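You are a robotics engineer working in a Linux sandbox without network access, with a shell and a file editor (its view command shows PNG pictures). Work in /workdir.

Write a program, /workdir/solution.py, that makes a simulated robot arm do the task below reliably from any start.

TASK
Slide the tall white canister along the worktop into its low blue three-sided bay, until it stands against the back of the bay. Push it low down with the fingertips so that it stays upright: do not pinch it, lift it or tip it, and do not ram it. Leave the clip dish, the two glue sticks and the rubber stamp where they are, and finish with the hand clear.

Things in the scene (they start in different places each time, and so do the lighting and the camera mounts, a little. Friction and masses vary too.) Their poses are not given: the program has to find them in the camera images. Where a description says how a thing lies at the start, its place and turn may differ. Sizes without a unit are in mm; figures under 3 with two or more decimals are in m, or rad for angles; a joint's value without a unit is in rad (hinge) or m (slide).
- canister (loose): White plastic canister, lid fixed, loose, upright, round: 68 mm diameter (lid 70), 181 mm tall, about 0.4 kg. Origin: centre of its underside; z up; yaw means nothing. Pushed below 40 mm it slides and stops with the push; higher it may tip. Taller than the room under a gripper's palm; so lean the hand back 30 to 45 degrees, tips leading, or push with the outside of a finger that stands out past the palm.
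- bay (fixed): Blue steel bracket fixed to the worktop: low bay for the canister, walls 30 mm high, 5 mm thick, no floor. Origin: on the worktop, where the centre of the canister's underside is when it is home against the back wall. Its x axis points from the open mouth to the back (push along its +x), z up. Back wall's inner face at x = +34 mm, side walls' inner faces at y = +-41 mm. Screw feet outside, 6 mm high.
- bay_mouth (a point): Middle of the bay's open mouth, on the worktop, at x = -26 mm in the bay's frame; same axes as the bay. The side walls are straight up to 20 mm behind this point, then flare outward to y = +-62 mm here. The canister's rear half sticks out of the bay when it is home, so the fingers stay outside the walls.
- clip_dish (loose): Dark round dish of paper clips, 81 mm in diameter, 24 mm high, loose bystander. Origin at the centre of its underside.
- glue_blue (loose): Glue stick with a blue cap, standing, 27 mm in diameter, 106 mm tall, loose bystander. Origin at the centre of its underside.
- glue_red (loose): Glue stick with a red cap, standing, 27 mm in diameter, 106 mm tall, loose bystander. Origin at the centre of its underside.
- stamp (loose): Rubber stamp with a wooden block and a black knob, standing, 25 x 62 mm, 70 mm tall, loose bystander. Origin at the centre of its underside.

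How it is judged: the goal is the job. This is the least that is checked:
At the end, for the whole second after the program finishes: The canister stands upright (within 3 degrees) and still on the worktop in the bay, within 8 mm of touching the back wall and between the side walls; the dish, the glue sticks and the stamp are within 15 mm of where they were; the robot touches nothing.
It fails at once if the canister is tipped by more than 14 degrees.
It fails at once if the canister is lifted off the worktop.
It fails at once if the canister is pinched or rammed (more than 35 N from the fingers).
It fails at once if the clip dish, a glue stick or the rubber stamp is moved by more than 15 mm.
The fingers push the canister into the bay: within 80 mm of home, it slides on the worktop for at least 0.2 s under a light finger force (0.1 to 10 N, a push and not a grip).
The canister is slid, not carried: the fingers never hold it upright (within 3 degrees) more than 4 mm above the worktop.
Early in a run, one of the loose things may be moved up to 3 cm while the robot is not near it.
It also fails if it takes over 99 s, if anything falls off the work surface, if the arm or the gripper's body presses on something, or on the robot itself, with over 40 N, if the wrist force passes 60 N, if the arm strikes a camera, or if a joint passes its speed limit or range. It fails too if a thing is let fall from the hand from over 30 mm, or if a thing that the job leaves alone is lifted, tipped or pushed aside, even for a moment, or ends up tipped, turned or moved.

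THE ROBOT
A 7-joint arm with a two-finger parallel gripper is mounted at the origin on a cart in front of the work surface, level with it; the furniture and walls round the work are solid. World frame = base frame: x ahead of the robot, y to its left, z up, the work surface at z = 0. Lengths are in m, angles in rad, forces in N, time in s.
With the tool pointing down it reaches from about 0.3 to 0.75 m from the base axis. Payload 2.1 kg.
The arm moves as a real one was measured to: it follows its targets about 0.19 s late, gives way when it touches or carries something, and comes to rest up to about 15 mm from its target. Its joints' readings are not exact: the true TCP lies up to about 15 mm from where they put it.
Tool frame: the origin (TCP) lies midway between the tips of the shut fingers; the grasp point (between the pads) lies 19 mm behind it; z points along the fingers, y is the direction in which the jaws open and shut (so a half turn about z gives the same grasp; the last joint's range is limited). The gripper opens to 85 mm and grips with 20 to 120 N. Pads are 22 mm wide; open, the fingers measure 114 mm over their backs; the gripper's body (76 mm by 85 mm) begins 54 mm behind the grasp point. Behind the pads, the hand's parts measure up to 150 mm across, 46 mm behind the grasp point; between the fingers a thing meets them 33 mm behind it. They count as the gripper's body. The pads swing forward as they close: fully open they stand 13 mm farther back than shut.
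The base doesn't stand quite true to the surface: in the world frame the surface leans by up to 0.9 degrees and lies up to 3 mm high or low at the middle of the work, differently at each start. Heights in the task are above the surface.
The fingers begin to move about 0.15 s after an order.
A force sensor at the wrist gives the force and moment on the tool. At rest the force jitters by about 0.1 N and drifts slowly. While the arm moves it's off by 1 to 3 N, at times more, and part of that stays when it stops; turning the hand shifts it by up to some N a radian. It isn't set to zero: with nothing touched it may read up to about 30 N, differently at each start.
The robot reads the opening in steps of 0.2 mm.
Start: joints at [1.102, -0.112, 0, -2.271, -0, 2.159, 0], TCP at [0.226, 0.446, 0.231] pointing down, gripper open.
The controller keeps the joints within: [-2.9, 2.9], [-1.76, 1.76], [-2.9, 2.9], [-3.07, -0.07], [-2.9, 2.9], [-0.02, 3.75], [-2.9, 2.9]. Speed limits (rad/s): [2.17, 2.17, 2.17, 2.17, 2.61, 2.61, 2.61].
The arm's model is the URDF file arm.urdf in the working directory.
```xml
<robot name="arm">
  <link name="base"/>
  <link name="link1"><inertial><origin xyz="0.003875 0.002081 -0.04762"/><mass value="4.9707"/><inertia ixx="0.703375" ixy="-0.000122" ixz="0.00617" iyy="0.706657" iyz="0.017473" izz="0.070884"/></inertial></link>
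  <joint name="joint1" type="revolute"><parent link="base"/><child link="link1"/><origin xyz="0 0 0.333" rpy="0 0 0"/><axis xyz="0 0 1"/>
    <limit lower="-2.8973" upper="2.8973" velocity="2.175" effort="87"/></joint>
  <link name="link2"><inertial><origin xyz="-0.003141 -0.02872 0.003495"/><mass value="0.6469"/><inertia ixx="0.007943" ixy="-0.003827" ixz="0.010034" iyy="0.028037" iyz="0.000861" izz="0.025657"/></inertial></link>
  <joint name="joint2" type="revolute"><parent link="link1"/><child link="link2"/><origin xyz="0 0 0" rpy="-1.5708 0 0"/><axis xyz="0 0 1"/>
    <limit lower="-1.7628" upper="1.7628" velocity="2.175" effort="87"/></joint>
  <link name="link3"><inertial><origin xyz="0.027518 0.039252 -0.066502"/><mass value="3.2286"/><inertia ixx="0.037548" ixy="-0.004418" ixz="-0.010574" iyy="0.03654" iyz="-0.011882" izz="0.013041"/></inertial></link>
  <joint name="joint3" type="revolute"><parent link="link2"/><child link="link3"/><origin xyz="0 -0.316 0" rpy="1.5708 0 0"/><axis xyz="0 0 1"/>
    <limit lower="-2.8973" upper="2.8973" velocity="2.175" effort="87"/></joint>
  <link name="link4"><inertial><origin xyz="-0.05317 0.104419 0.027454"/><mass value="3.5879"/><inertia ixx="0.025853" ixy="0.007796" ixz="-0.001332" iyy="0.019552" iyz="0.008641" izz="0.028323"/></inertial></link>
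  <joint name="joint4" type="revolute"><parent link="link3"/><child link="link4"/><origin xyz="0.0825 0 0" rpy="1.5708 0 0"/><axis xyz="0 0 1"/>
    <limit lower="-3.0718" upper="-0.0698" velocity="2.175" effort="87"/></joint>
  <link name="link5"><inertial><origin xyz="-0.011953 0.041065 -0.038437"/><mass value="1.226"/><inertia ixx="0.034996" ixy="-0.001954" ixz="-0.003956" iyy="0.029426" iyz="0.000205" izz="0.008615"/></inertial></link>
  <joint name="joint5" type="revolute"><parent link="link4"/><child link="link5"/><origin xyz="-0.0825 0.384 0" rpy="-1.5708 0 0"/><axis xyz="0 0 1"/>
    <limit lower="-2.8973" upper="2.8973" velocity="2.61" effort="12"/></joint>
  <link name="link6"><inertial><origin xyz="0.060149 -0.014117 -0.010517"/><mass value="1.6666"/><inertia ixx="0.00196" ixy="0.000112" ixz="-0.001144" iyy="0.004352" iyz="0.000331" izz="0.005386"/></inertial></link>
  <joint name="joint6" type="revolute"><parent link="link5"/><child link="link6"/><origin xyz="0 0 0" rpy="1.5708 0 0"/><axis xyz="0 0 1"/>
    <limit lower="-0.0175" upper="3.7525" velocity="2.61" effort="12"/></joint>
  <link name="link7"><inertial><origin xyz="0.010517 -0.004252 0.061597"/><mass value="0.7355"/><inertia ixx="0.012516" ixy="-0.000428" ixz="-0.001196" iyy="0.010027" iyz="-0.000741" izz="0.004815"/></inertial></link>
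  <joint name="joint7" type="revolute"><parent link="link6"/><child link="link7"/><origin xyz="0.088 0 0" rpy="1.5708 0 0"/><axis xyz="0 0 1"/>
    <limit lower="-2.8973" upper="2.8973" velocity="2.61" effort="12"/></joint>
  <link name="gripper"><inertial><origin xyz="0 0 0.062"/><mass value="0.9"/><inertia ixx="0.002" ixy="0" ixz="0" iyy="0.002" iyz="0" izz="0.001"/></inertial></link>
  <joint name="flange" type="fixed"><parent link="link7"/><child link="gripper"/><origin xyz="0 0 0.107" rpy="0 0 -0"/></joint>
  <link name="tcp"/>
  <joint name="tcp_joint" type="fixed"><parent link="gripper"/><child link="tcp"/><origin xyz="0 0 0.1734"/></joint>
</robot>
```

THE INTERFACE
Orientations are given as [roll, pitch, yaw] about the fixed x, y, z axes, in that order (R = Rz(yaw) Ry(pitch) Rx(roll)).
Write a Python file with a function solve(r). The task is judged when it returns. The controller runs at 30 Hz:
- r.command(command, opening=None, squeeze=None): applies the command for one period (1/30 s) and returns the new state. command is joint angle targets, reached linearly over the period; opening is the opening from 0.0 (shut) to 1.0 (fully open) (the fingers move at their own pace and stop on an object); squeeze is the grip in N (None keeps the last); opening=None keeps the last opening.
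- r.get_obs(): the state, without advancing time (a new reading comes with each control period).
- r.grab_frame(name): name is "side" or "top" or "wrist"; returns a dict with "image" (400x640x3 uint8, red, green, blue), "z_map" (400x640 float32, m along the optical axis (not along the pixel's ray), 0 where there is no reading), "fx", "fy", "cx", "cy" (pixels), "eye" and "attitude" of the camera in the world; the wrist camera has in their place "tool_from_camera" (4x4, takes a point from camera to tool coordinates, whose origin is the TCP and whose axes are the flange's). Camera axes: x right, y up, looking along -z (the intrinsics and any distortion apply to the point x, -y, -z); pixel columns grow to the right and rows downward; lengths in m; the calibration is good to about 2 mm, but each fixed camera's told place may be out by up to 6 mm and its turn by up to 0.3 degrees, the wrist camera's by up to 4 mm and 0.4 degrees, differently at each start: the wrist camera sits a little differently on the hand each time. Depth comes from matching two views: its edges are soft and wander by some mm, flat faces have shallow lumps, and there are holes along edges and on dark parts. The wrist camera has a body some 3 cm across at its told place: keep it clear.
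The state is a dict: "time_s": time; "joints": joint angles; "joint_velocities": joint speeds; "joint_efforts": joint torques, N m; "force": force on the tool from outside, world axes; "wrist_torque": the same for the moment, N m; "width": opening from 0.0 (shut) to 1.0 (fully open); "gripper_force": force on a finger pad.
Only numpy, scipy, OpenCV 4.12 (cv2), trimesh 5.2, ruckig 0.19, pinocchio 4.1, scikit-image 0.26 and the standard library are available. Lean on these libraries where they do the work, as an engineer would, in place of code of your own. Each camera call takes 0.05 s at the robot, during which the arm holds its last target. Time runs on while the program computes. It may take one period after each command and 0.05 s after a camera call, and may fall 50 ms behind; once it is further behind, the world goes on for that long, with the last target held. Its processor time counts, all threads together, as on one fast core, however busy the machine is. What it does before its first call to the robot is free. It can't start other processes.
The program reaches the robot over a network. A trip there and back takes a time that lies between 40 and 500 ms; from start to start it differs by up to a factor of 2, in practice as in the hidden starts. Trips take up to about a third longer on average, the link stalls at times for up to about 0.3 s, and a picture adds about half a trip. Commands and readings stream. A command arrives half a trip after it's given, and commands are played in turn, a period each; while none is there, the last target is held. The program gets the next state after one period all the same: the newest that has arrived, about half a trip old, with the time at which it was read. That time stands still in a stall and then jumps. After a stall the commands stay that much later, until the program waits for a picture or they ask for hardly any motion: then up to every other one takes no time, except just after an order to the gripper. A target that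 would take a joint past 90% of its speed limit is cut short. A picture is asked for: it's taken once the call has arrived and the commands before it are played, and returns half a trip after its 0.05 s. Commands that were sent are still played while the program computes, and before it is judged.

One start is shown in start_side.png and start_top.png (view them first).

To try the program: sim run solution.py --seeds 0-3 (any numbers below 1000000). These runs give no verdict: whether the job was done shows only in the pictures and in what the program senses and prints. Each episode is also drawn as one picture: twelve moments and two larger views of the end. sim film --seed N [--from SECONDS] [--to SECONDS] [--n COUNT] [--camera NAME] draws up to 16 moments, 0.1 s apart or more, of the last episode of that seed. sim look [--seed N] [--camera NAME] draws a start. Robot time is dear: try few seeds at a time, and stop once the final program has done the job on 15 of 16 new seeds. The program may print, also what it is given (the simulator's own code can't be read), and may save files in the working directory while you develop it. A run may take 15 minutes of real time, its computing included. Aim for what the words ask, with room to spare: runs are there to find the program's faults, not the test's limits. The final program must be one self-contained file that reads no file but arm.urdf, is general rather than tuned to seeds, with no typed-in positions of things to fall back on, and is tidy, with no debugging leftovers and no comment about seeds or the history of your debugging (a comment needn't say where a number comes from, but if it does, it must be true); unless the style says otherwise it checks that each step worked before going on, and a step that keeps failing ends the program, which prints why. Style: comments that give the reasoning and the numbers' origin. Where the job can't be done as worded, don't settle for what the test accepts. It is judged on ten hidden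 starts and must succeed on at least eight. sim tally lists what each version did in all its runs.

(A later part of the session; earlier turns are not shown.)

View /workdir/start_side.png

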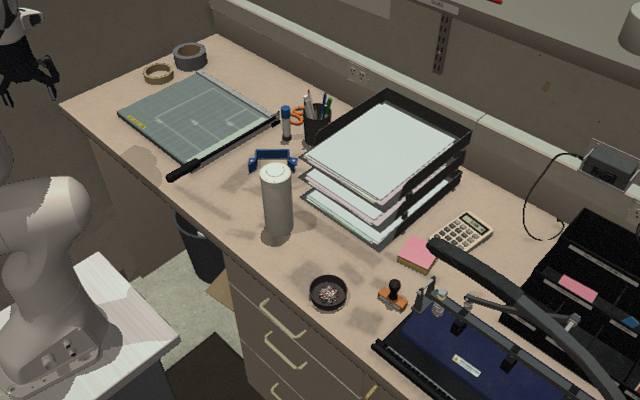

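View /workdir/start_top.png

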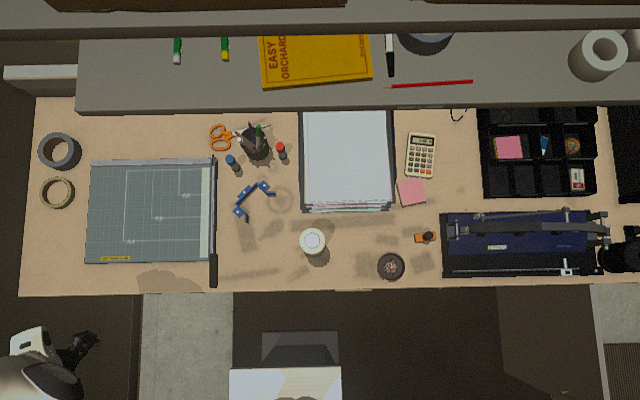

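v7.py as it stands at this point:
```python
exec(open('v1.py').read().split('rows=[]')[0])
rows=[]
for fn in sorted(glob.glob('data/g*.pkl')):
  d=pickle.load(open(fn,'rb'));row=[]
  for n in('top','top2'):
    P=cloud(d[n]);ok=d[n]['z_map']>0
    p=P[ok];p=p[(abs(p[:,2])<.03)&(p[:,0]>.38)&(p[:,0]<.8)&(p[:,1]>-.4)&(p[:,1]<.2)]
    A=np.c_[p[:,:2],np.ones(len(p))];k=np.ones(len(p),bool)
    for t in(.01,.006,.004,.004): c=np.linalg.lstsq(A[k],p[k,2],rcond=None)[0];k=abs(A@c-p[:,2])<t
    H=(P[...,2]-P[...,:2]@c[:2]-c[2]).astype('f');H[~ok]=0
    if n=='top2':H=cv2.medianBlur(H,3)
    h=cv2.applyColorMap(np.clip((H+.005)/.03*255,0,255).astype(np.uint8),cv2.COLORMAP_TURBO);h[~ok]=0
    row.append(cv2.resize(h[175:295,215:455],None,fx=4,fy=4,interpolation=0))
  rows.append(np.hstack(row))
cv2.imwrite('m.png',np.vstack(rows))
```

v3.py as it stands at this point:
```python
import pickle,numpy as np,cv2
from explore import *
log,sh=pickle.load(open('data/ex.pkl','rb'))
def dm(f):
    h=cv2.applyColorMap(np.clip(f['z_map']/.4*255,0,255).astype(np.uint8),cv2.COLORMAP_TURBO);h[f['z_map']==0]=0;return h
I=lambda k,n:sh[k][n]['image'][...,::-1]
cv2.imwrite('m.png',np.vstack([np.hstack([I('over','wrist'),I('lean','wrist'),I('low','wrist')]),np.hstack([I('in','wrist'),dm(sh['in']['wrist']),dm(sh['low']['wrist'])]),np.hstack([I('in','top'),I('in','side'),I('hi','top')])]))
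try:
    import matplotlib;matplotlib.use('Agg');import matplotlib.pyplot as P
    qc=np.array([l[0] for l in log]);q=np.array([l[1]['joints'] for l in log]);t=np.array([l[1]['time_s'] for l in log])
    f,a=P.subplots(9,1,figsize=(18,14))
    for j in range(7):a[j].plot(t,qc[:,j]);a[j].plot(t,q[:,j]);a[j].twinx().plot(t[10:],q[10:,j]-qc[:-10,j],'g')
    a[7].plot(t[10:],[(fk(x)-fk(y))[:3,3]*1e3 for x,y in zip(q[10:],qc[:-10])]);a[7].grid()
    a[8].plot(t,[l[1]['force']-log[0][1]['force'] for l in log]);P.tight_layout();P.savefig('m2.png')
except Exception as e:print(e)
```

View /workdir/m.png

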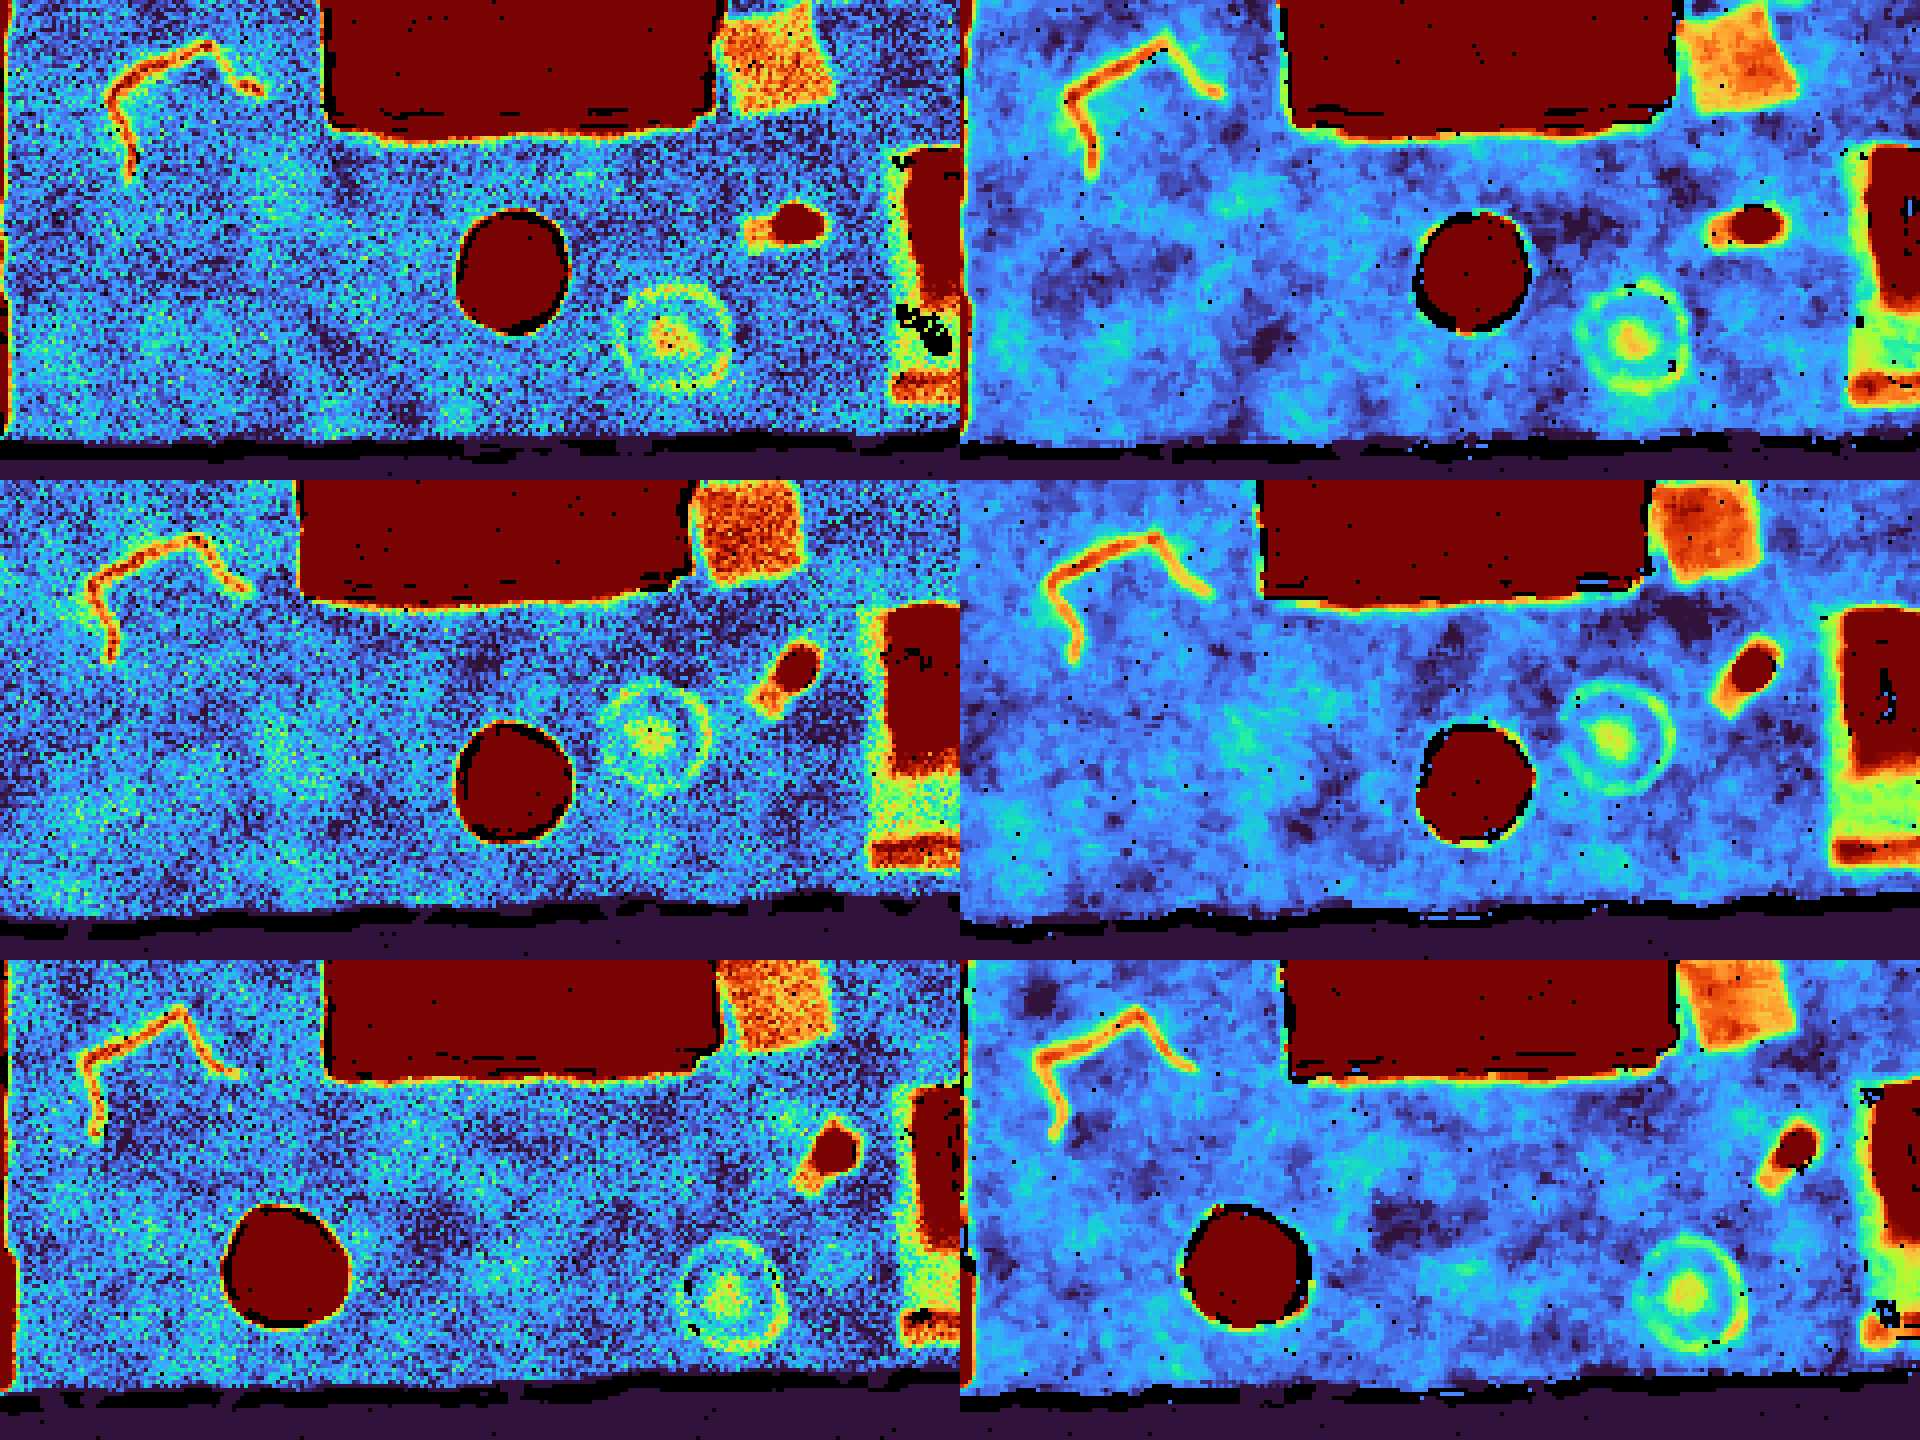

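```bash
cd /workdir; cat > solution.py <<'E'
"""Slide the canister into its bay with the fingertips.

The hand leans back with its jaws half open, so that the two fingertips form a
notch. A round canister nests in the notch and follows it like a trolley, round
bends too, without being gripped.

1. The top camera finds the canister, the bay and the dish, and maps the rest.
2. A curved route to the front of the bay is chosen for clearance and reach.
3. From behind the canister both cameras look again (things may have been moved,
   and the joint readings are off by up to 15 mm), and the route is renewed.
4. The canister is pushed along the route, with a look after each leg.
5. The wrist camera measures canister and bay in one picture, the canister is
   pushed in until the back wall is felt, and the result is measured again.

Units are m, rad, N and s. "Scene" coordinates are the top camera's world
coordinates, levelled so that the worktop is z = 0. A "stance" of the hand is
(x, y, z, yaw): where the axis of a nested canister would stand, the height of
the TCP, and the direction the fingertips face.
"""
import itertools
from collections import deque

import cv2
import numpy as np
import pinocchio as pin
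import ruckig
from scipy import ndimage
from scipy.optimize import least_squares
from scipy.spatial.transform import Rotation

cv2.setNumThreads(1)  # processor time counts for all threads together

DT = 1 / 30
LAST_START = 80.0  # a further try takes some 15 s of the 99 s allowed
TRIES = 3

# Sizes from the task.
CAN_RADIUS, CAN_HEIGHT = 0.034, 0.181
DISH_RADIUS, DISH_HEIGHT = 0.0405, 0.024
WALL_HEIGHT, WALL_THICKNESS = 0.030, 0.005
BAY_FACE = np.array([[-26, 62], [-6, 41], [34, 41], [34, -41], [-6, -41], [-26, -62]]) / 1000
# The screw feet as (x0, x1, y0, y1), read off rectified camera pictures.
BAY_FEET = np.array([[3, 33, 46, 66], [3, 33, -66, -46], [39, 57, -25, 25]]) / 1000

# At 40 degrees the palm stays 17 mm behind the canister, and the wrist camera,
# which is on the underside, about 60 mm above the worktop.
LEAN = np.radians(40)
# A 40 mm gap puts the contacts 36 degrees to either side of the push. The push may
# therefore differ from the hand's yaw; half of that angle is used.
GAP = 0.040
SLIP = np.radians(18)
# The leading corner of a 22 mm pad, less the 2.5 mm or so that half-open pads stand
# back, plus the distance from the contacts to the canister's axis.
NEST = 0.011 * np.cos(LEAN) - 0.0025 * np.sin(LEAN) + np.sqrt(CAN_RADIUS**2 - GAP**2 / 4)
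# With the TCP at 19 mm the pads touch the canister at 28 mm (40 mm is the limit) and
# their lower corners are 14 mm up: about equal room for error either way.
PUSH_HEIGHT = 0.019
# (distance behind the canister, TCP height) of the stances that don't touch it:
HOVER = (0.060, 0.100)  # safe even if the canister was moved by 30 mm unseen
PEEK = (0.020, 0.065)   # high enough to see the bay's flares past the fingers
READY = (0.012, PUSH_HEIGHT)
TRANSIT_HEIGHT = 0.30   # well above the canister
STAGE = 0.060           # the route ends this far before home, 25 mm clear of the flares
LEG = 0.08              # length pushed between two looks

FREE_SPEED, NEAR_SPEED, PUSH_SPEED, DOCK_SPEED, SEAT_SPEED = 0.15, 0.045, 0.03, 0.02, 0.004
# Sliding 0.4 kg takes about 2 N and the moving sensor errs by 1 to 3 N.
BLOCKED_FORCE = 8.0
SEAT_FORCE = 2.5        # rise above the sliding force that marks the back wall
HOME_TOLERANCE = 0.003  # of the 8 mm allowed; the rest is for measuring error

# Elbow up and wrist bent to the left: this keeps the leaning hand away from the
# stretched-wrist singularity for all pushes ahead and to the left.
POSTURE = np.array([0.0, 0.2, 0.0, -2.4, 1.6, 2.5, -2.0])
JOINT_MARGIN = 0.07     # twice the largest resting error measured on a joint

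# The robot as balls (x, y, z, radius). The hand's follow the task's sizes and the
# wrist camera's view of the half-open fingers; the arm's are generous estimates.
HAND_BALLS = np.array(
    [[x, side * y, z, radius] for side in (-1, 1) for x, y, z, radius in [
        (-6, 24, -7, 7), (6, 24, -7, 7), (-5, 26, -20, 9), (5, 26, -20, 9), (-4, 31, -35, 13),
        (4, 31, -35, 13), (0, 40, -57, 20), (0, 45, -80, 23)]]
    + [[0, 0, -97, 46], [0, 0, -130, 44], [0, 0, -160, 44], [-67, -6, -142, 25]]) / 1000
ARM_BALLS = [  # (joint, ball in that joint's frame), the free-swinging part last
    (1, (0, 0, -0.25, 0.12)), (1, (0, 0, -0.10, 0.10)), (2, (0, 0, 0, 0.13)),
    (2, (0, -0.12, 0, 0.09)), (3, (0, 0, -0.10, 0.09)), (3, (0.04, 0, -0.03, 0.10)),
    (4, (0, 0, 0, 0.12)), (4, (-0.0825, 0.09, 0, 0.08)),
    (5, (0, 0, -0.22, 0.065)), (5, (0, 0.04, -0.15, 0.06)), (5, (0, 0.06, -0.08, 0.055)),
    (5, (0, 0.06, 0, 0.06)), (6, (0, 0, 0, 0.06)), (7, (0, 0, -0.03, 0.055)),
    (7, (0, 0, 0.03, 0.055)), (7, (0, 0, 0.08, 0.05)), (7, (0.04, 0.04, 0.08, 0.04))]
FOREARM = 8             # index of the first ball that can come near the worktop
COLUMN_RADIUS = 0.09    # the robot's own base and first link


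class Failure(Exception):
    """A step did not work; the message says why."""


# ---------------------------------------------------------------- geometry

def heading(yaw):
    return np.stack([np.cos(yaw), np.sin(yaw)], -1)


def turn(yaw):
    return np.array([[np.cos(yaw), -np.sin(yaw)], [np.sin(yaw), np.cos(yaw)]])


def wrap(angle):
    return (angle + np.pi) % (2 * np.pi) - np.pi


def apply(transform, points):
    return points @ transform[:3, :3].T + transform[:3, 3]


def to_bay(bay, xy):
    return (xy - bay[:2]) @ turn(bay[2])


def from_bay(bay, xy):
    return np.asarray(xy) @ turn(bay[2]).T + bay[:2]


def stance(xy, yaw, place=(0.0, PUSH_HEIGHT)):
    """The stance at `place` (distance behind, height) for a canister at xy."""
    return np.array([*(xy - place[0] * heading(yaw)), place[1], yaw])


def tool_pose(at):
    """The tool frame of a stance, with the wrist camera (tool -x) underneath."""
    c, s = np.cos(at[3]), np.sin(at[3])
    cl, sl = np.cos(LEAN), np.sin(LEAN)
    return np.array([[cl * c, s, sl * c, at[0] - NEST * c],
                     [cl * s, -c, sl * s, at[1] - NEST * s],
                     [sl, 0, -cl, at[2]], [0, 0, 0, 1]])


def arc_lengths(stances):
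    """Running length of a list of stances; a radian of yaw counts as 0.1 m."""
    steps = np.diff(stances, axis=0) * [1, 1, 1, 0.1]
    return np.r_[0, np.cumsum(np.linalg.norm(steps, axis=1))]


def along(stances, lengths):
    """The stances at the given running lengths."""
    known = arc_lengths(stances)
    return np.stack([np.interp(lengths, known, column) for column in np.transpose(stances)], -1)


def resample(stances, step):
    total = arc_lengths(stances)[-1]
    return along(stances, np.linspace(0, total, int(total / step) + 2))


def distance_to_bay_face(local):
    """Distance from points in the bay's frame to the inner faces of its walls."""
    start, edge = BAY_FACE[:-1], np.diff(BAY_FACE, axis=0)
    relative = local[..., None, :] - start
    share = np.clip((relative * edge).sum(-1) / (edge * edge).sum(-1), 0, 1)
    return np.linalg.norm(relative - share[..., None] * edge, axis=-1).min(-1)


def in_bay_wall(local):
    outside = (local[..., 0] > BAY_FACE[2, 0]) | (
        abs(local[..., 1]) > np.interp(local[..., 0], BAY_FACE[:2, 0], BAY_FACE[:2, 1]))
    return outside & (distance_to_bay_face(local) < WALL_THICKNESS)


def timed(start, goal, speed, acceleration):
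    """A jerk-limited move from rest to rest, one position per control period."""
    count = len(start)
    wish, trajectory = ruckig.InputParameter(count), ruckig.Trajectory(count)
    wish.current_position, wish.target_position = list(start), list(goal)
    wish.max_velocity, wish.max_acceleration = [speed] * count, [acceleration] * count
    wish.max_jerk = [10 * acceleration] * count
    ruckig.Ruckig(count).calculate(wish, trajectory)
    times = np.minimum(np.arange(DT, trajectory.duration + DT, DT), trajectory.duration)
    return np.array([trajectory.at_time(t)[0] for t in times]).reshape(-1, count)


class Kinematics:
    def __init__(self):
        self.model = pin.buildModelFromUrdf("arm.urdf")
        self.data = self.model.createData()
        self.tcp = self.model.getFrameId("tcp")

    def forward(self, q):
        pin.framesForwardKinematics(self.model, self.data, q)
        return self.data.oMf[self.tcp].homogeneous.copy()

    def inverse(self, pose, q, steps):
        """Damped Newton steps from q; the spare joint freedom leans towards POSTURE."""
        for _ in range(steps):
            now = self.forward(q)
            error = np.r_[pose[:3, 3] - now[:3, 3], pin.log3(pose[:3, :3] @ now[:3, :3].T)]
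            jac = pin.computeFrameJacobian(self.model, self.data, q, self.tcp, pin.LOCAL_WORLD_ALIGNED)
            pull = 0.3 * (POSTURE - q)
            step = pull + jac.T @ np.linalg.solve(jac @ jac.T + 1e-6 * np.eye(6), error - jac @ pull)
            q = q + step * 0.3 / max(0.3, abs(step).max())
        return q

    def margin(self, q):
        return min((q - self.model.lowerPositionLimit).min(), (self.model.upperPositionLimit - q).min())

    def balls(self, q):
        """All balls of the robot in the base frame, the arm's first."""
        tool = self.forward(q)
        arm = [[*self.data.oMi[joint].act(np.array(ball[:3], float)), ball[3]] for joint, ball in ARM_BALLS]
        return np.vstack([arm, np.c_[apply(tool, HAND_BALLS[:, :3]), HAND_BALLS[:, 3]]])


# ---------------------------------------------------------------- perception

def back_project(frame):
    """The point seen by each pixel, in camera coordinates."""
    depth = frame["z_map"].astype(float)
    row, column = np.indices(depth.shape)
    return np.stack([(column - frame["cx"]) / frame["fx"] * depth,
                     (frame["cy"] - row) / frame["fy"] * depth, -depth], -1)


def project(frame, camera_pose, points):
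    """Column, row and depth at which the camera sees the points."""
    p = (points - camera_pose[:3, 3]) @ camera_pose[:3, :3]
    depth = -p[..., 2]
    return frame["cx"] + frame["fx"] * p[..., 0] / depth, frame["cy"] - frame["fy"] * p[..., 1] / depth, depth


def blueness(image):
    """0 for the beige worktop and for greys, 1 for the bay in light or in shade."""
    red, blue = image[..., 0].astype(np.float32), image[..., 2].astype(np.float32)
    return np.clip((blue - red) / (blue + red + 20) / 0.3, 0, 1)


def levelling(points, pivot):
    """Fit the worktop; return the transform that makes it z = 0 by a turn about
    `pivot` and a vertical shift."""
    points = points[abs(points[:, 2]) < 0.035]  # covers tilt, camera and arm errors
    if len(points) < 500:
        raise Failure("the worktop is not in view")
    terms = np.c_[points[:, :2] - pivot[:2], np.ones(len(points))]
    plane = np.array([0, 0, np.median(points[:, 2])])
    for band in (0.010, 0.006, 0.004, 0.004, 0.003):
        near = abs(terms @ plane - points[:, 2]) < band
        plane = np.linalg.lstsq(terms[near], points[near, 2], rcond=None)[0]
    transform = np.eye(4)
    transform[:3, :3] = Rotation.from_rotvec([-plane[1], plane[0], 0]).as_matrix()
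    transform[:3, 3] = pivot - transform[:3, :3] @ pivot - [0, 0, plane[2]]
    return transform


class Scene:
    """The top camera's knowledge: canister, bay, dish and a height map of the rest."""

    CELL = 0.004
    CORNER = np.array([0.10, -0.70])  # the map spans the arm's reach ahead of the base
    SHAPE = (175, 325)
    LEVELS = np.r_[0.012:0.10:0.006, 0.10:0.45:0.015]  # the lowest is twice the depth lumps

    def __init__(self):
        self.xy = self.CORNER + self.CELL * np.stack(np.indices(self.SHAPE), -1)
        self.heights = np.full(self.SHAPE, np.nan)  # nan where never seen
        self.from_world = self.can = self.bay = self.dish = self.worktop = None
        self.distances = self.can_room = None

    def cells(self, xy):
        """Fractional (row, column) of points in the map."""
        return np.moveaxis((xy - self.CORNER) / self.CELL, -1, 0)

    def highest(self, points):
        """Height of the highest point in each cell, nan where there is none."""
        row, column = np.rint(self.cells(points[:, :2])).astype(int)
        inside = (row >= 0) & (row < self.SHAPE[0]) & (column >= 0) & (column < self.SHAPE[1])
        result = np.full(self.SHAPE, np.nan)
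        np.fmax.at(result, (row[inside], column[inside]), points[inside, 2])
        return result

    def survey(self, frame, robot_balls):
        """Take in a top picture. What the robot hides stays as it was last seen."""
        camera = np.eye(4)
        camera[:3, :3] = Rotation.from_euler("xyz", frame["attitude"]).as_matrix()
        camera[:3, 3] = frame["eye"]
        # The margins round robot and canister also hide the stray depths at their edges.
        valid = (frame["z_map"] > 0) & ~self.covered(frame, camera, robot_balls + [0, 0, 0, 0.015])
        points = back_project(dict(frame, z_map=cv2.medianBlur(frame["z_map"], 3)))
        if self.from_world is None:
            world = apply(camera, points[valid])
            in_reach = (world[:, 0] > 0.3) & (np.linalg.norm(world[:, :2], axis=1) < 0.75)
            self.from_world = levelling(world[in_reach], np.array([0.5, 0.0, 0.0]))
        camera = self.from_world @ camera
        points = apply(camera, points)

        self.can = self.find_canister(frame, points, valid)
        column = np.array([[*self.can, z, CAN_RADIUS + 0.012] for z in np.linspace(0, CAN_HEIGHT, 8)])
        seen = self.highest(points[valid & ~self.covered(frame, camera, column)])
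        self.heights = np.where(np.isnan(seen), self.heights, seen)

        dish = self.find_dish(frame, camera, seen)
        self.dish = self.dish if dish is None else dish
        if self.dish is None:
            raise Failure("the clip dish was not found, so it can't be avoided")
        if self.bay is None:  # it is fixed, and the first picture is the clearest
            self.bay = self.find_bay(frame, camera)
            self.worktop = self.find_worktop()

    @staticmethod
    def covered(frame, camera, balls):
        mask = np.zeros(frame["z_map"].shape, np.uint8)
        for column, row, depth, radius in zip(*project(frame, camera, balls[:, :3]), balls[:, 3]):
            cv2.circle(mask, (round(column), round(row)), round(frame["fx"] * radius / depth), 1, -1)
        return mask > 0

    @staticmethod
    def plan_view(frame, camera, picture, xy, height):
        """Sample a picture at the scene points xy, taken to lie at one height."""
        column, row, _ = project(frame, camera, np.dstack([xy, np.full(xy.shape[:2], height)]))
        return cv2.remap(picture, column.astype(np.float32), row.astype(np.float32), cv2.INTER_LINEAR)

    def find_canister(self, frame, points, valid):
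        """The lid is the one bright, round patch of its size at its height."""
        level = valid & (abs(points[..., 2] - CAN_HEIGHT) < 0.025)
        labels, _ = ndimage.label(level)
        grey = frame["image"].mean(-1)
        best, best_misfit = None, 0.006  # depth edges wander by some mm
        for label in np.flatnonzero(np.bincount(labels.ravel()) > 150)[1:]:
            patch = labels == label
            xy = points[patch][:, :2]
            # An even disc has a standard deviation of half its radius in every direction.
            misfit = abs(2 * np.sqrt(np.linalg.eigvalsh(np.cov(xy.T))) - CAN_RADIUS).max()
            if misfit < best_misfit and np.median(grey[patch]) > np.median(grey):
                best, best_misfit = xy.mean(0), misfit
        if best is None:
            raise Failure("the top camera sees no upright canister")
        return best

    def find_dish(self, frame, camera, seen):
        """The dish's thin rim is lost in the depth noise, so it is found as a dark disc
        on lighter ground that, unlike a shadow, has a low heap in its middle."""
        grey = self.plan_view(frame, camera, frame["image"].mean(-1).astype(np.float32), self.xy, DISH_HEIGHT / 2)
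        dark = np.clip((0.7 - grey / np.median(grey[abs(seen) < 0.004])) / 0.2, 0, 1)
        radius = self.CELL * np.hypot(*np.mgrid[-14:15, -14:15])

        def ring_mean(values, inner, outer):
            ring = ((radius >= inner) & (radius < outer)).astype(np.float32)
            return cv2.filter2D(values.astype(np.float32), -1, ring / ring.sum())

        heights = np.nan_to_num(seen)
        score = ring_mean(dark, 0.024, DISH_RADIUS) - ring_mean(dark, DISH_RADIUS + 0.002, DISH_RADIUS + 0.012)
        score *= (ring_mean(heights, 0, 0.015) > 0.004) & (abs(ring_mean(heights, 0, DISH_RADIUS)) < 0.015)
        score *= ring_mean(np.isnan(seen), 0, DISH_RADIUS) < 0.3
        return self.xy[np.unravel_index(score.argmax(), self.SHAPE)] if score.max() > 0.55 else None

    def find_bay(self, frame, camera):
        """Match the bay's outline to the blue in the picture: over the whole map at all
        turns first, then on a 1 mm grid round the best match. Returns (x, y, yaw)."""
        blue = blueness(frame["image"])

        def best_match(xy, cell, yaws):
            view = self.plan_view(frame, camera, blue, xy, WALL_HEIGHT / 2)
            half = round(0.08 / cell)
            local = cell * np.stack(np.mgrid[-half:half + 1, -half:half + 1], -1)
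            outline = in_bay_wall(local)
            for x0, x1, y0, y1 in BAY_FEET:
                outline |= (local[..., 0] > x0) & (local[..., 0] < x1) & (local[..., 1] > y0) & (local[..., 1] < y1)
            # The blur stands for the parallax of the walls and the 3 mm pixels.
            outline = cv2.GaussianBlur(outline.astype(np.float32), (0, 0), 0.002 / cell)
            matches = []
            for yaw in yaws:
                spin = cv2.getRotationMatrix2D((half, half), np.degrees(yaw), 1)
                template = cv2.warpAffine(outline, spin, outline.shape)
                scores = cv2.matchTemplate(view, template, cv2.TM_CCOEFF) / (template.var() * template.size)
                row, column = np.unravel_index(scores.argmax(), scores.shape)
                matches.append((scores.max(), *xy[row + half, column + half], yaw))
            return np.array(max(matches))

        rough = best_match(self.xy, self.CELL, np.radians(np.arange(-180, 180, 6)))
        window = rough[1:3] + 0.001 * np.stack(np.mgrid[-90:91, -90:91], -1)
        fine = best_match(window, 0.001, rough[3] + np.radians(np.arange(-7, 7.1, 0.5)))
        if fine[0] < 0.6:  # a perfect match scores 1
            raise Failure("the bay was not found")
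        return fine[1:]

    def find_worktop(self):
        """The cells that a canister can stand on: the hull of the largest level patch."""
        labels, _ = ndimage.label(abs(self.heights) < self.LEVELS[0])
        largest = labels == np.bincount(labels.ravel())[1:].argmax() + 1
        hull = cv2.convexHull(cv2.findNonZero(largest.astype(np.uint8)))
        return cv2.fillConvexPoly(np.zeros(self.SHAPE, np.uint8), hull, 1) > 0

    def build_distances(self, more_points=np.empty((0, 3))):
        """For each level, the horizontal distance to anything that reaches up to it."""
        heights = np.nan_to_num(np.fmax(self.heights, self.highest(more_points)))
        dish = np.linalg.norm(self.xy - self.dish, axis=-1) < DISH_RADIUS
        heights = np.maximum(heights, DISH_HEIGHT * dish)
        heights = np.maximum(heights, WALL_HEIGHT * in_bay_wall(to_bay(self.bay, self.xy)))

        def distance(free):
            return self.CELL * cv2.distanceTransform(free.astype(np.uint8), cv2.DIST_L2, cv2.DIST_MASK_PRECISE)

        self.distances = np.stack([distance(heights < level - 1e-6) for level in self.LEVELS], -1)
        self.can_room = distance((heights < self.LEVELS[0]) & self.worktop) - CAN_RADIUS

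    def clearance(self, balls):
        """Distance from each ball's surface to the nearest thing other than worktop and canister."""
        row, column = np.rint(self.cells(balls[..., :2])).astype(int)
        beside = self.distances[row.clip(0, self.SHAPE[0] - 1), column.clip(0, self.SHAPE[1] - 1)]
        above = np.maximum(balls[..., 2:3] - self.LEVELS, 0)
        return np.sqrt((beside**2 + above**2).min(-1)) - balls[..., 3]

    def canister_clearance(self, xy):
        return ndimage.map_coordinates(self.can_room, self.cells(xy), order=1, mode="nearest")


def fit_canister(points, expected, search):
    """Axis of the canister from wrist points within `search` of where its wall should be."""
    xy = points[(points[:, 2] > 0.006) & (points[:, 2] < 0.15), :2]
    xy = xy[np.linalg.norm(xy - expected, axis=1) < CAN_RADIUS + search]
    xy = xy[::len(xy) // 1500 + 1]

    def misfit(centre):
        return np.linalg.norm(xy - centre, axis=1) - CAN_RADIUS

    if len(xy) >= 200:
        # A vote first, so that the dish, the bay or stray edge depths can't draw the fit away.
        shifts = np.arange(-search, search + 1e-6, 0.003)
        start = max((expected + shift for shift in itertools.product(shifts, shifts)),
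                    key=lambda centre: (abs(misfit(centre)) < 0.002).sum())
        centre = least_squares(misfit, start, loss="cauchy", f_scale=0.001, x_scale=0.001).x
        if (abs(misfit(centre)) < 0.002).mean() > 0.5:
            return centre
    raise Failure("the wrist camera sees no upright canister where it should be")


def fit_bay(points, expected):
    """Pose of the bay from blue wrist points. The canister hides the back wall, and the
    short flares give the place well but not the yaw, so the yaw stays near the known one."""
    xy = points[(points[:, 2] > 0.009) & (points[:, 2] < WALL_HEIGHT - 0.004), :2]  # faces, not feet or tops
    xy = xy[distance_to_bay_face(to_bay(expected, xy)) < 0.025]
    xy = xy[::len(xy) // 800 + 1]

    def misfit(bay):
        return distance_to_bay_face(to_bay(bay, xy))

    if len(xy) >= 100:
        shifts = np.arange(-0.018, 0.019, 0.003)
        start = min((expected + [dx, dy, 0] for dx in shifts for dy in shifts),
                    key=lambda bay: np.minimum(misfit(bay), 0.004).sum())
        weight = 0.01 * np.sqrt(len(xy))  # a degree costs as much as 0.2 mm on every point
        bay = least_squares(lambda bay: np.r_[0.002 * np.tanh(misfit(bay) / 0.002), weight * (bay[2] - expected[2])],
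                            start, x_scale=[0.001, 0.001, 0.02]).x
        side = to_bay(bay, xy)[misfit(bay) < 0.002, 1]
        if len(side) > 0.6 * len(xy) and min((side > 0.043).sum(), (side < -0.043).sum()) > 20:
            return bay
    raise Failure("the wrist camera does not see both flares of the bay")


# ---------------------------------------------------------------- planning

def descent(xy, yaw):
    """From hovering to just behind the canister. The last part is straight down, which
    takes the least room between the canister and whatever stands behind it."""
    return [stance(xy, yaw, HOVER), stance(xy, yaw, (READY[0], PEEK[1])), stance(xy, yaw, READY)]


def candidate_routes(can, bay):
    """Cubic Bezier curves from the canister to the staging point, arriving along the
    bay's axis or nearly so. The hand's yaw trails the curve by up to SLIP."""
    end = from_bay(bay, [-STAGE, 0])
    span = np.linalg.norm(end - can)
    bearing = bay[2] + wrap(np.arctan2(*(end - can)[::-1]) - bay[2])
    t = np.linspace(0, 1, 25)[:, None]
    for swing, lead, tail, slip in itertools.product(
            np.radians(np.arange(-60, 41, 10)), (0.2, 0.4), (0.15, 0.3, 0.45), (0, SLIP)):
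        arrival = bay[2] + np.clip(bearing - bay[2], -slip, slip)
        a, b, c, d = can, can + lead * span * heading(bearing + swing), end - tail * span * heading(arrival), end
        xy = (1 - t)**3 * a + 3 * (1 - t)**2 * t * b + 3 * (1 - t) * t**2 * c + t**3 * d
        tangent = (1 - t)**2 * (b - a) + 2 * (1 - t) * t * (c - b) + t**2 * (d - c)
        yaw = wrap(np.arctan2(tangent[:, 1], tangent[:, 0]) - bay[2])
        yield np.c_[xy, np.full(len(t), PUSH_HEIGHT), bay[2] + yaw - np.clip(yaw, -slip, slip)]


def arm_clearance(kin, scene, q):
    """Least distance from forearm and wrist to the scene and to the robot's own column."""
    balls = kin.balls(q)[FOREARM:len(ARM_BALLS)]
    to_column = np.linalg.norm(balls[:, :2], axis=1) - COLUMN_RADIUS - balls[:, 3]
    return min(scene.clearance(balls).min(), to_column.min())


def plan_route(kin, scene, present_yaw=None):
    """The roomiest short route whose every stance the arm can take."""
    bay = scene.bay
    ranked = []
    for route in candidate_routes(scene.can, bay):
        stances = resample(np.vstack([descent(scene.can, route[0, 3]), route]), 0.01)
        centres = np.array([apply(tool_pose(at), HAND_BALLS[:, :3]) for at in stances])
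        radii = np.broadcast_to(HAND_BALLS[:, 3], centres.shape[:2])
        hand_room = scene.clearance(np.dstack([centres, radii])).min()
        can_room = scene.canister_clearance(route[:, :2])
        # The canister may start near something; it only must not get much nearer.
        if hand_room < 0.005 or can_room.min() < min(0.012, can_room[0] - 0.002):
            continue
        # Room is worth ten times its length in detour, up to the 25 mm that cover the errors.
        cost = 10 * (max(0.025 - hand_room, 0) + max(min(0.025, can_room[0]) - can_room.min(), 0))
        cost += arc_lengths(route)[-1] + 0.05 * abs(np.diff(route[:, 3])).sum()
        if present_yaw is not None:
            cost += 0.05 * abs(route[0, 3] - present_yaw)
        ranked.append((cost, route, stances, hand_room, can_room.min()))

    docking = [stance(bay[:2], bay[2]), stance(bay[:2], bay[2], HOVER)]
    for wanted in (0.03, 0.01):  # the arm's balls are rough: prefer ample room
        for _, route, stances, hand_room, can_room in sorted(ranked, key=lambda entry: entry[0]):
            q = kin.inverse(tool_pose(stances[0]), POSTURE, 30)
            for at in resample(np.vstack([stances, docking]), 0.02):
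                pose = tool_pose(at)
                q = kin.inverse(pose, q, 4)
                if (kin.margin(q) < JOINT_MARGIN or abs(kin.forward(q) - pose).max() > 0.002
                        or arm_clearance(kin, scene, q) < wanted):
                    break
            else:
                print(f"route: {1000 * arc_lengths(route)[-1]:.0f} mm, first yaw {np.degrees(route[0, 3]):.0f} deg, "
                      f"room for the hand {1000 * hand_room:.0f} mm, for the canister {1000 * can_room:.0f} mm")
                return route
    raise Failure("no route to the bay keeps clear of the other things")


# ---------------------------------------------------------------- motion

class Hand:
    """Moves the hand through stances and looks with the wrist camera."""

    # Joint friction leaves the hand some 5 mm off its path. An integrator takes that out;
    # its gain times the worst loop delay (about 0.9 s) is below 1, so it stays calm.
    GAIN, MOST_TRIM = 0.9, 0.015

    def __init__(self, r, kin):
        self.r, self.kin = r, kin
        self.state = r.get_obs()
        self.q = np.array(self.state["joints"])
        self.to_base = np.eye(4)  # from the scene to where the joint readings put it
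        self.stance = None        # the one last asked for
        self.trim = np.zeros(3)
        self.forces = deque([self.state["force"]], maxlen=6)  # 0.2 s evens out the jitter
        self.camera_shift = None

    def command(self, q):
        self.q = q
        self.state = self.r.command(q, opening=GAP / 0.085, squeeze=20)
        self.forces.append(self.state["force"])

    def force(self):
        return np.mean(self.forces, axis=0)

    def tool(self):
        """The tool frame in the scene, by the joint readings."""
        return np.linalg.inv(self.to_base) @ self.kin.forward(self.state["joints"])

    def position(self):
        """The x, y, z of the stance that the hand really has."""
        tool = self.tool()
        ahead = np.cross([0, 0, 1], tool[:3, 1])
        return tool[:3, 3] + NEST * ahead / np.linalg.norm(ahead)

    def shift_scene(self, shift):
        """Correct where the scene lies for the arm, without moving the arm."""
        self.to_base[:3, 3] += self.to_base[:3, :3] @ shift
        self.stance = self.stance - np.r_[shift, 0]

    def rest(self):
        """Hold the target until the readings, which come late, show a still arm."""
        still = 0
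        for tick in range(90):
            self.command(self.q)
            still = still + 1 if abs(self.state["joint_velocities"]).max() < 0.008 else 0
            if still >= 4 and tick >= 10:
                return
        raise Failure("the arm does not come to rest")

    def follow(self, waypoints, speed, stop=None):
        """Move through the stances. Returns False if `stop()` ended the move early."""
        path = np.vstack([self.stance, waypoints])
        lengths = timed([0.0], [arc_lengths(path)[-1]], speed, max(3 * speed, 0.05))[:, 0]
        recent = deque([self.stance[:3]], maxlen=40)
        for at in along(path, lengths):
            # The delay is not known, so only the error across the path is corrected: that
            # to the nearest recent target, less its part along the way from there on.
            errors = np.array(recent) - self.position()
            nearest = np.linalg.norm(errors, axis=1).argmin()
            way = (recent[nearest + 1] if nearest + 1 < len(recent) else at[:3]) - recent[nearest]
            way /= max(np.linalg.norm(way), 1e-9)
            error = errors[nearest] - way * (errors[nearest] @ way)
            self.trim = np.clip(self.trim + self.GAIN * DT * error, -self.MOST_TRIM, self.MOST_TRIM)
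            recent.append(at[:3])
            q = self.kin.inverse(self.to_base @ tool_pose(at + np.r_[self.trim, 0]), self.q, 2)
            if self.kin.margin(q) < 0.01:
                raise Failure("a joint would leave its range")
            self.stance = at
            self.command(q)
            if stop is not None and stop():
                return False
        return True

    def guarded(self, waypoints, speed):
        """Follow the stances unless something resists; returns whether nothing did."""
        before = self.force()
        return self.follow(waypoints, speed, lambda: np.linalg.norm(self.force() - before) > BLOCKED_FORCE)

    def back_off(self, place):
        """Leave backwards and upwards. The first 8 mm are nearly level, so that the pads
        are unloaded before they rise and can't drag the canister's side up."""
        xy, yaw = self.stance[:2], self.stance[3]
        self.follow([stance(xy, yaw, (0.008, self.stance[2] + 0.002)), stance(xy, yaw, place)], NEAR_SPEED)

    def look(self):
        """Take a wrist picture at rest and correct the worktop's height from it. Returns
        the scene points that are not on the hand, and which of them are blue."""
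        self.rest()
        frame = self.r.grab_frame("wrist")
        self.state = self.r.get_obs()
        depth = frame["z_map"]
        points = apply(frame["tool_from_camera"], back_project(frame))
        if self.camera_shift is None:
            self.camera_shift = self.sideways_error(points[depth > 0])
        points[..., 1] -= self.camera_shift

        # The fingers lie behind the TCP, beside the gap; the rest of the hand further back.
        x, y, z = np.moveaxis(points, -1, 0)
        on_hand = (abs(x) < 0.025) & (z < 0.004) & ((abs(y) > GAP / 2 - 0.002) | (z < -0.045))
        # Depths next to a step or a hole are blends of near and far.
        step = cv2.morphologyEx(depth, cv2.MORPH_GRADIENT, np.ones((3, 3), np.uint8))
        keep = (depth > 0) & (depth < 0.45) & (step < 0.008) & ~on_hand
        blue = cv2.erode((blueness(frame["image"]) > 0.7).astype(np.uint8), np.ones((5, 5), np.uint8)) > 0

        tool = self.tool()
        points = apply(tool, points[keep])
        level = levelling(points[::10], tool[:3, 3])
        self.shift_scene(tool[:3, 3] - apply(level, tool[:3, 3]))
        return apply(level, points), blue[keep]

    @staticmethod
    def sideways_error(points):
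        """The camera's told place may be 4 mm out, over half the canister's play in the
        bay. The pads' inner faces lie evenly about the tool's axis, which reveals it."""
        x, y, z = points.T
        pads = (abs(x) < 0.006) & (z > -0.032) & (z < -0.010) & (abs(abs(y) - GAP / 2) < 0.008)
        faces = [y[pads & (side * y > 0)] for side in (-1, 1)]
        if min(map(len, faces)) < 20 or abs(np.median(faces[1]) - np.median(faces[0]) - GAP) > 0.004:
            raise Failure("the wrist camera does not see the pads half open")
        return (np.median(faces[0]) + np.median(faces[1])) / 2


# ---------------------------------------------------------------- the job

class Job:
    def __init__(self, r):
        self.r, self.kin, self.scene = r, Kinematics(), Scene()
        self.hand = Hand(r, self.kin)

    def run(self):
        self.survey()
        self.scene.build_distances()
        self.travel(plan_route(self.kin, self.scene))
        self.repeat(self.bring_to_bay, "bring the canister to the front of the bay")
        self.measure_at_bay()
        self.repeat(self.dock, "seat the canister against the back wall")
        self.withdraw()

    def repeat(self, step, aim):
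        for _ in range(TRIES):
            if self.hand.state["time_s"] > LAST_START:
                raise Failure(f"no time left to {aim}")
            if step():
                return
        raise Failure(f"could not {aim} in {TRIES} tries")

    def survey(self):
        frame = self.r.grab_frame("top")
        self.scene.survey(frame, self.kin.balls(self.r.get_obs()["joints"]))

    def travel(self, route):
        """Swing over everything to a place above the route's start, and come down to hover."""
        hand, kin = self.hand, self.kin
        hand.to_base = np.linalg.inv(self.scene.from_world)
        hover = stance(route[0, :2], route[0, 3], HOVER)
        canister = np.r_[self.scene.can, CAN_HEIGHT]

        def clear(q):
            balls = kin.balls(q)[FOREARM:]
            to_lid = np.linalg.norm(balls[:, :3] - canister, axis=1) - balls[:, 3] - CAN_RADIUS
            return self.scene.clearance(balls).min() > 0.03 and to_lid.min() > 0.03 and kin.margin(q) > JOINT_MARGIN

        for height in TRANSIT_HEIGHT + np.array([0, 0.05, 0.10]):
            above = np.array([*hover[:2], height, hover[3]])
            goal = kin.inverse(hand.to_base @ tool_pose(above), POSTURE, 60)
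            swing = timed(hand.q, goal, 1.0, 1.5)  # under half the joints' speed limits
            if all(map(clear, swing[::3])):
                break
        else:
            raise Failure("no clear way to the canister")
        for q in swing:
            hand.command(q)
        hand.rest()
        hand.stance = above
        if not hand.guarded([hover], FREE_SPEED):
            raise Failure("the hand met something on its way down")

    def replan(self):
        """Look from behind the canister with both cameras. Seeing it in both ties the
        scene to the arm. Returns a route that starts about where the hand is."""
        hand, scene = self.hand, self.scene
        for _ in range(TRIES):
            points, _ = hand.look()
            self.survey()
            shift = np.r_[fit_canister(points, scene.can, 0.027) - scene.can, 0]
            hand.shift_scene(shift)
            points = points - shift
            # The arm hides from above the very place where the hand goes; the wrist camera sees it.
            relative = points[:, :2] - scene.can
            behind = (relative @ heading(hand.stance[3]) < 0) & (np.linalg.norm(relative, axis=1) > CAN_RADIUS + 0.008)
            scene.build_distances(points[behind])
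            route = plan_route(self.kin, scene, hand.stance[3])
            hover = stance(scene.can, route[0, 3], HOVER)
            if abs(hover[3] - hand.stance[3]) < np.radians(12) and np.linalg.norm(hover[:2] - hand.stance[:2]) < 0.02:
                return route
            if not hand.guarded([hover], NEAR_SPEED):
                raise Failure("the hand met something behind the canister")
        raise Failure("the route keeps changing")

    def bring_to_bay(self):
        """Push along a fresh route. If that goes wrong, go back to hovering."""
        hand = self.hand
        route = self.replan()
        if hand.guarded(descent(route[0, :2], route[0, 3])[1:], NEAR_SPEED):
            hand.look()
            for leg in np.array_split(route, int(np.ceil(arc_lengths(route)[-1] / LEG))):
                if not hand.guarded(leg, PUSH_SPEED):
                    print("the push met resistance")
                    break
                points, _ = hand.look()
                nest = hand.position()[:2]
                stray = np.linalg.norm(fit_canister(points, nest, 0.021) - nest)
                if stray > 0.010:  # half way from the middle of the notch to a fingertip
                    print(f"the canister is {1000 * stray:.0f} mm out of the notch")
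                    break
            else:
                return True
            hand.back_off(HOVER)
        else:
            print("the hand met something on its way down")
            hand.follow([stance(route[0, :2], route[0, 3], PEEK), stance(route[0, :2], route[0, 3], HOVER)], NEAR_SPEED)
        return False

    def measure_at_bay(self):
        """Step back and find canister and bay in one wrist picture, so that the errors of
        arm and camera drop out of the one's place in the other, which is returned."""
        hand, scene = self.hand, self.scene
        expected = hand.position()[:2]
        hand.back_off(PEEK)
        points, blue = hand.look()
        scene.can = fit_canister(points[~blue], expected, 0.021)
        scene.bay = fit_bay(points[blue], scene.bay)
        local = to_bay(scene.bay, scene.can)
        print(f"canister {-1000 * local[0]:.1f} mm from the back wall, {1000 * local[1]:.1f} mm off the bay's axis")
        return local

    def dock(self):
        """Push the canister in along the bay's axis; returns whether it is then home."""
        hand, bay = self.hand, self.scene.bay
        depth, side = to_bay(bay, self.scene.can)
        # A canister that is off the axis is steered onto it, no more steeply than SLIP. That
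        # must all but be done 20 mm before home, where it begins to pass between the walls.
        steer = abs(side) / np.tan(SLIP)
        if abs(side) - max(-0.020 - depth, 0) * np.tan(SLIP) > 0.012:
            raise Failure("the canister is too far off the bay's axis for the flares to guide it")

        def at(x):
            return stance(from_bay(bay, [x, np.interp(x, [depth, depth + steer + 1e-6], [side, 0])]), bay[2])

        approach = descent(self.scene.can, bay[2])[1:]
        slow_from = max(-0.006, depth - 0.006)
        push = [at(x) for x in np.linspace(min(depth, slow_from), slow_from, 12)]
        if hand.guarded(approach, NEAR_SPEED) and hand.guarded(push, DOCK_SPEED):
            # The arm gives way by roughly 1 mm per N, so at this speed the delay adds
            # only some 3 N before the push stops. The target is bounded in any case.
            sliding = hand.force()

            def seated():
                rise = (sliding - hand.force())[:2] @ heading(bay[2])
                near = to_bay(bay, hand.position()[:2])[0] > -0.006  # camera and pad errors
                return rise > (SEAT_FORCE if near else BLOCKED_FORCE)

            hand.follow([at(0.018)], SEAT_SPEED, seated)
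        depth, side = self.measure_at_bay()
        return depth > -HOME_TOLERANCE and abs(side) < 0.009  # 7 mm of play, and measuring error

    def withdraw(self):
        """Take the hand back and up from wherever it is near the canister."""
        hand = self.hand
        if hand.stance is not None and hand.stance[2] < HOVER[1] - 0.01:
            hand.back_off((HOVER[0] - PEEK[0], HOVER[1]))
        hand.rest()


def solve(r):
    job = Job(r)
    try:
        job.run()
        print("done: the canister stands against the back of the bay")
    except Failure as failure:
        print(f"stopped: {failure}")
        try:
            job.withdraw()
        except Failure as second:
            print(f"and could not withdraw the hand: {second}")
E
cat > t1.py <<'E'
import pickle,glob,time,numpy as np,cv2
import solution as S
k=S.Kinematics()
for fn in sorted(glob.glob('data/g*.pkl')):
    d=pickle.load(open(fn,'rb'));s=S.Scene();t=time.process_time()
    s.survey(d['top'],k.balls(d['obs']['joints']));t1=time.process_time();print(s.can,s.dish,s.bay[:2],np.degrees(s.bay[2]))
    s.build_distances();t2=time.process_time();S.plan_route(k,s);print(t1-t,t2-t1,time.process_time()-t2)
    s.survey(d['top2'],k.balls(d['obs']['joints']));print(s.can,s.dish)
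log,sh=pickle.load(open('data/ex.pkl','rb'))
class R:
    def get_obs(s):return s.sh['obs']
    def grab_frame(s,n):return s.sh[n]
    def command(s,*a,**k):return s.sh['obs']
s=S.Scene();d=pickle.load(open(sorted(glob.glob('data/g*.pkl'))[0],'rb'));s.survey(d['top'],k.balls(d['obs']['joints']))
for n in('lean','low','in','back','hi2'):
    r=R();r.sh=sh[n];h=S.Hand(r,k);h.stance=np.zeros(4);t=time.process_time();p,b=h.look()
    try:print(n,h.camera_shift,h.to_base[2,3],S.fit_bay(p[b],s.bay),time.process_time()-t)
    except S.Failure as e:print(n,e)
E
python3 t1.py
```

```text
[ 0.4801758  -0.17492807] [ 0.444 -0.296] [0.616 0.064] 29.999999999999996
Traceback (most recent call last):
  File "/workdir/t1.py", line 7, in <module>
    s.build_distances();t2=time.process_time();S.plan_route(k,s);print(t1-t,t2-t1,time.process_time()-t2)
                                               ~~~~~~~~~~~~^^^^^
  File "/workdir/solution.py", line 524, in plan_route
    raise Failure("no route to the bay keeps clear of the other things")
solution.Failure: no route to the bay keeps clear of the other things
```

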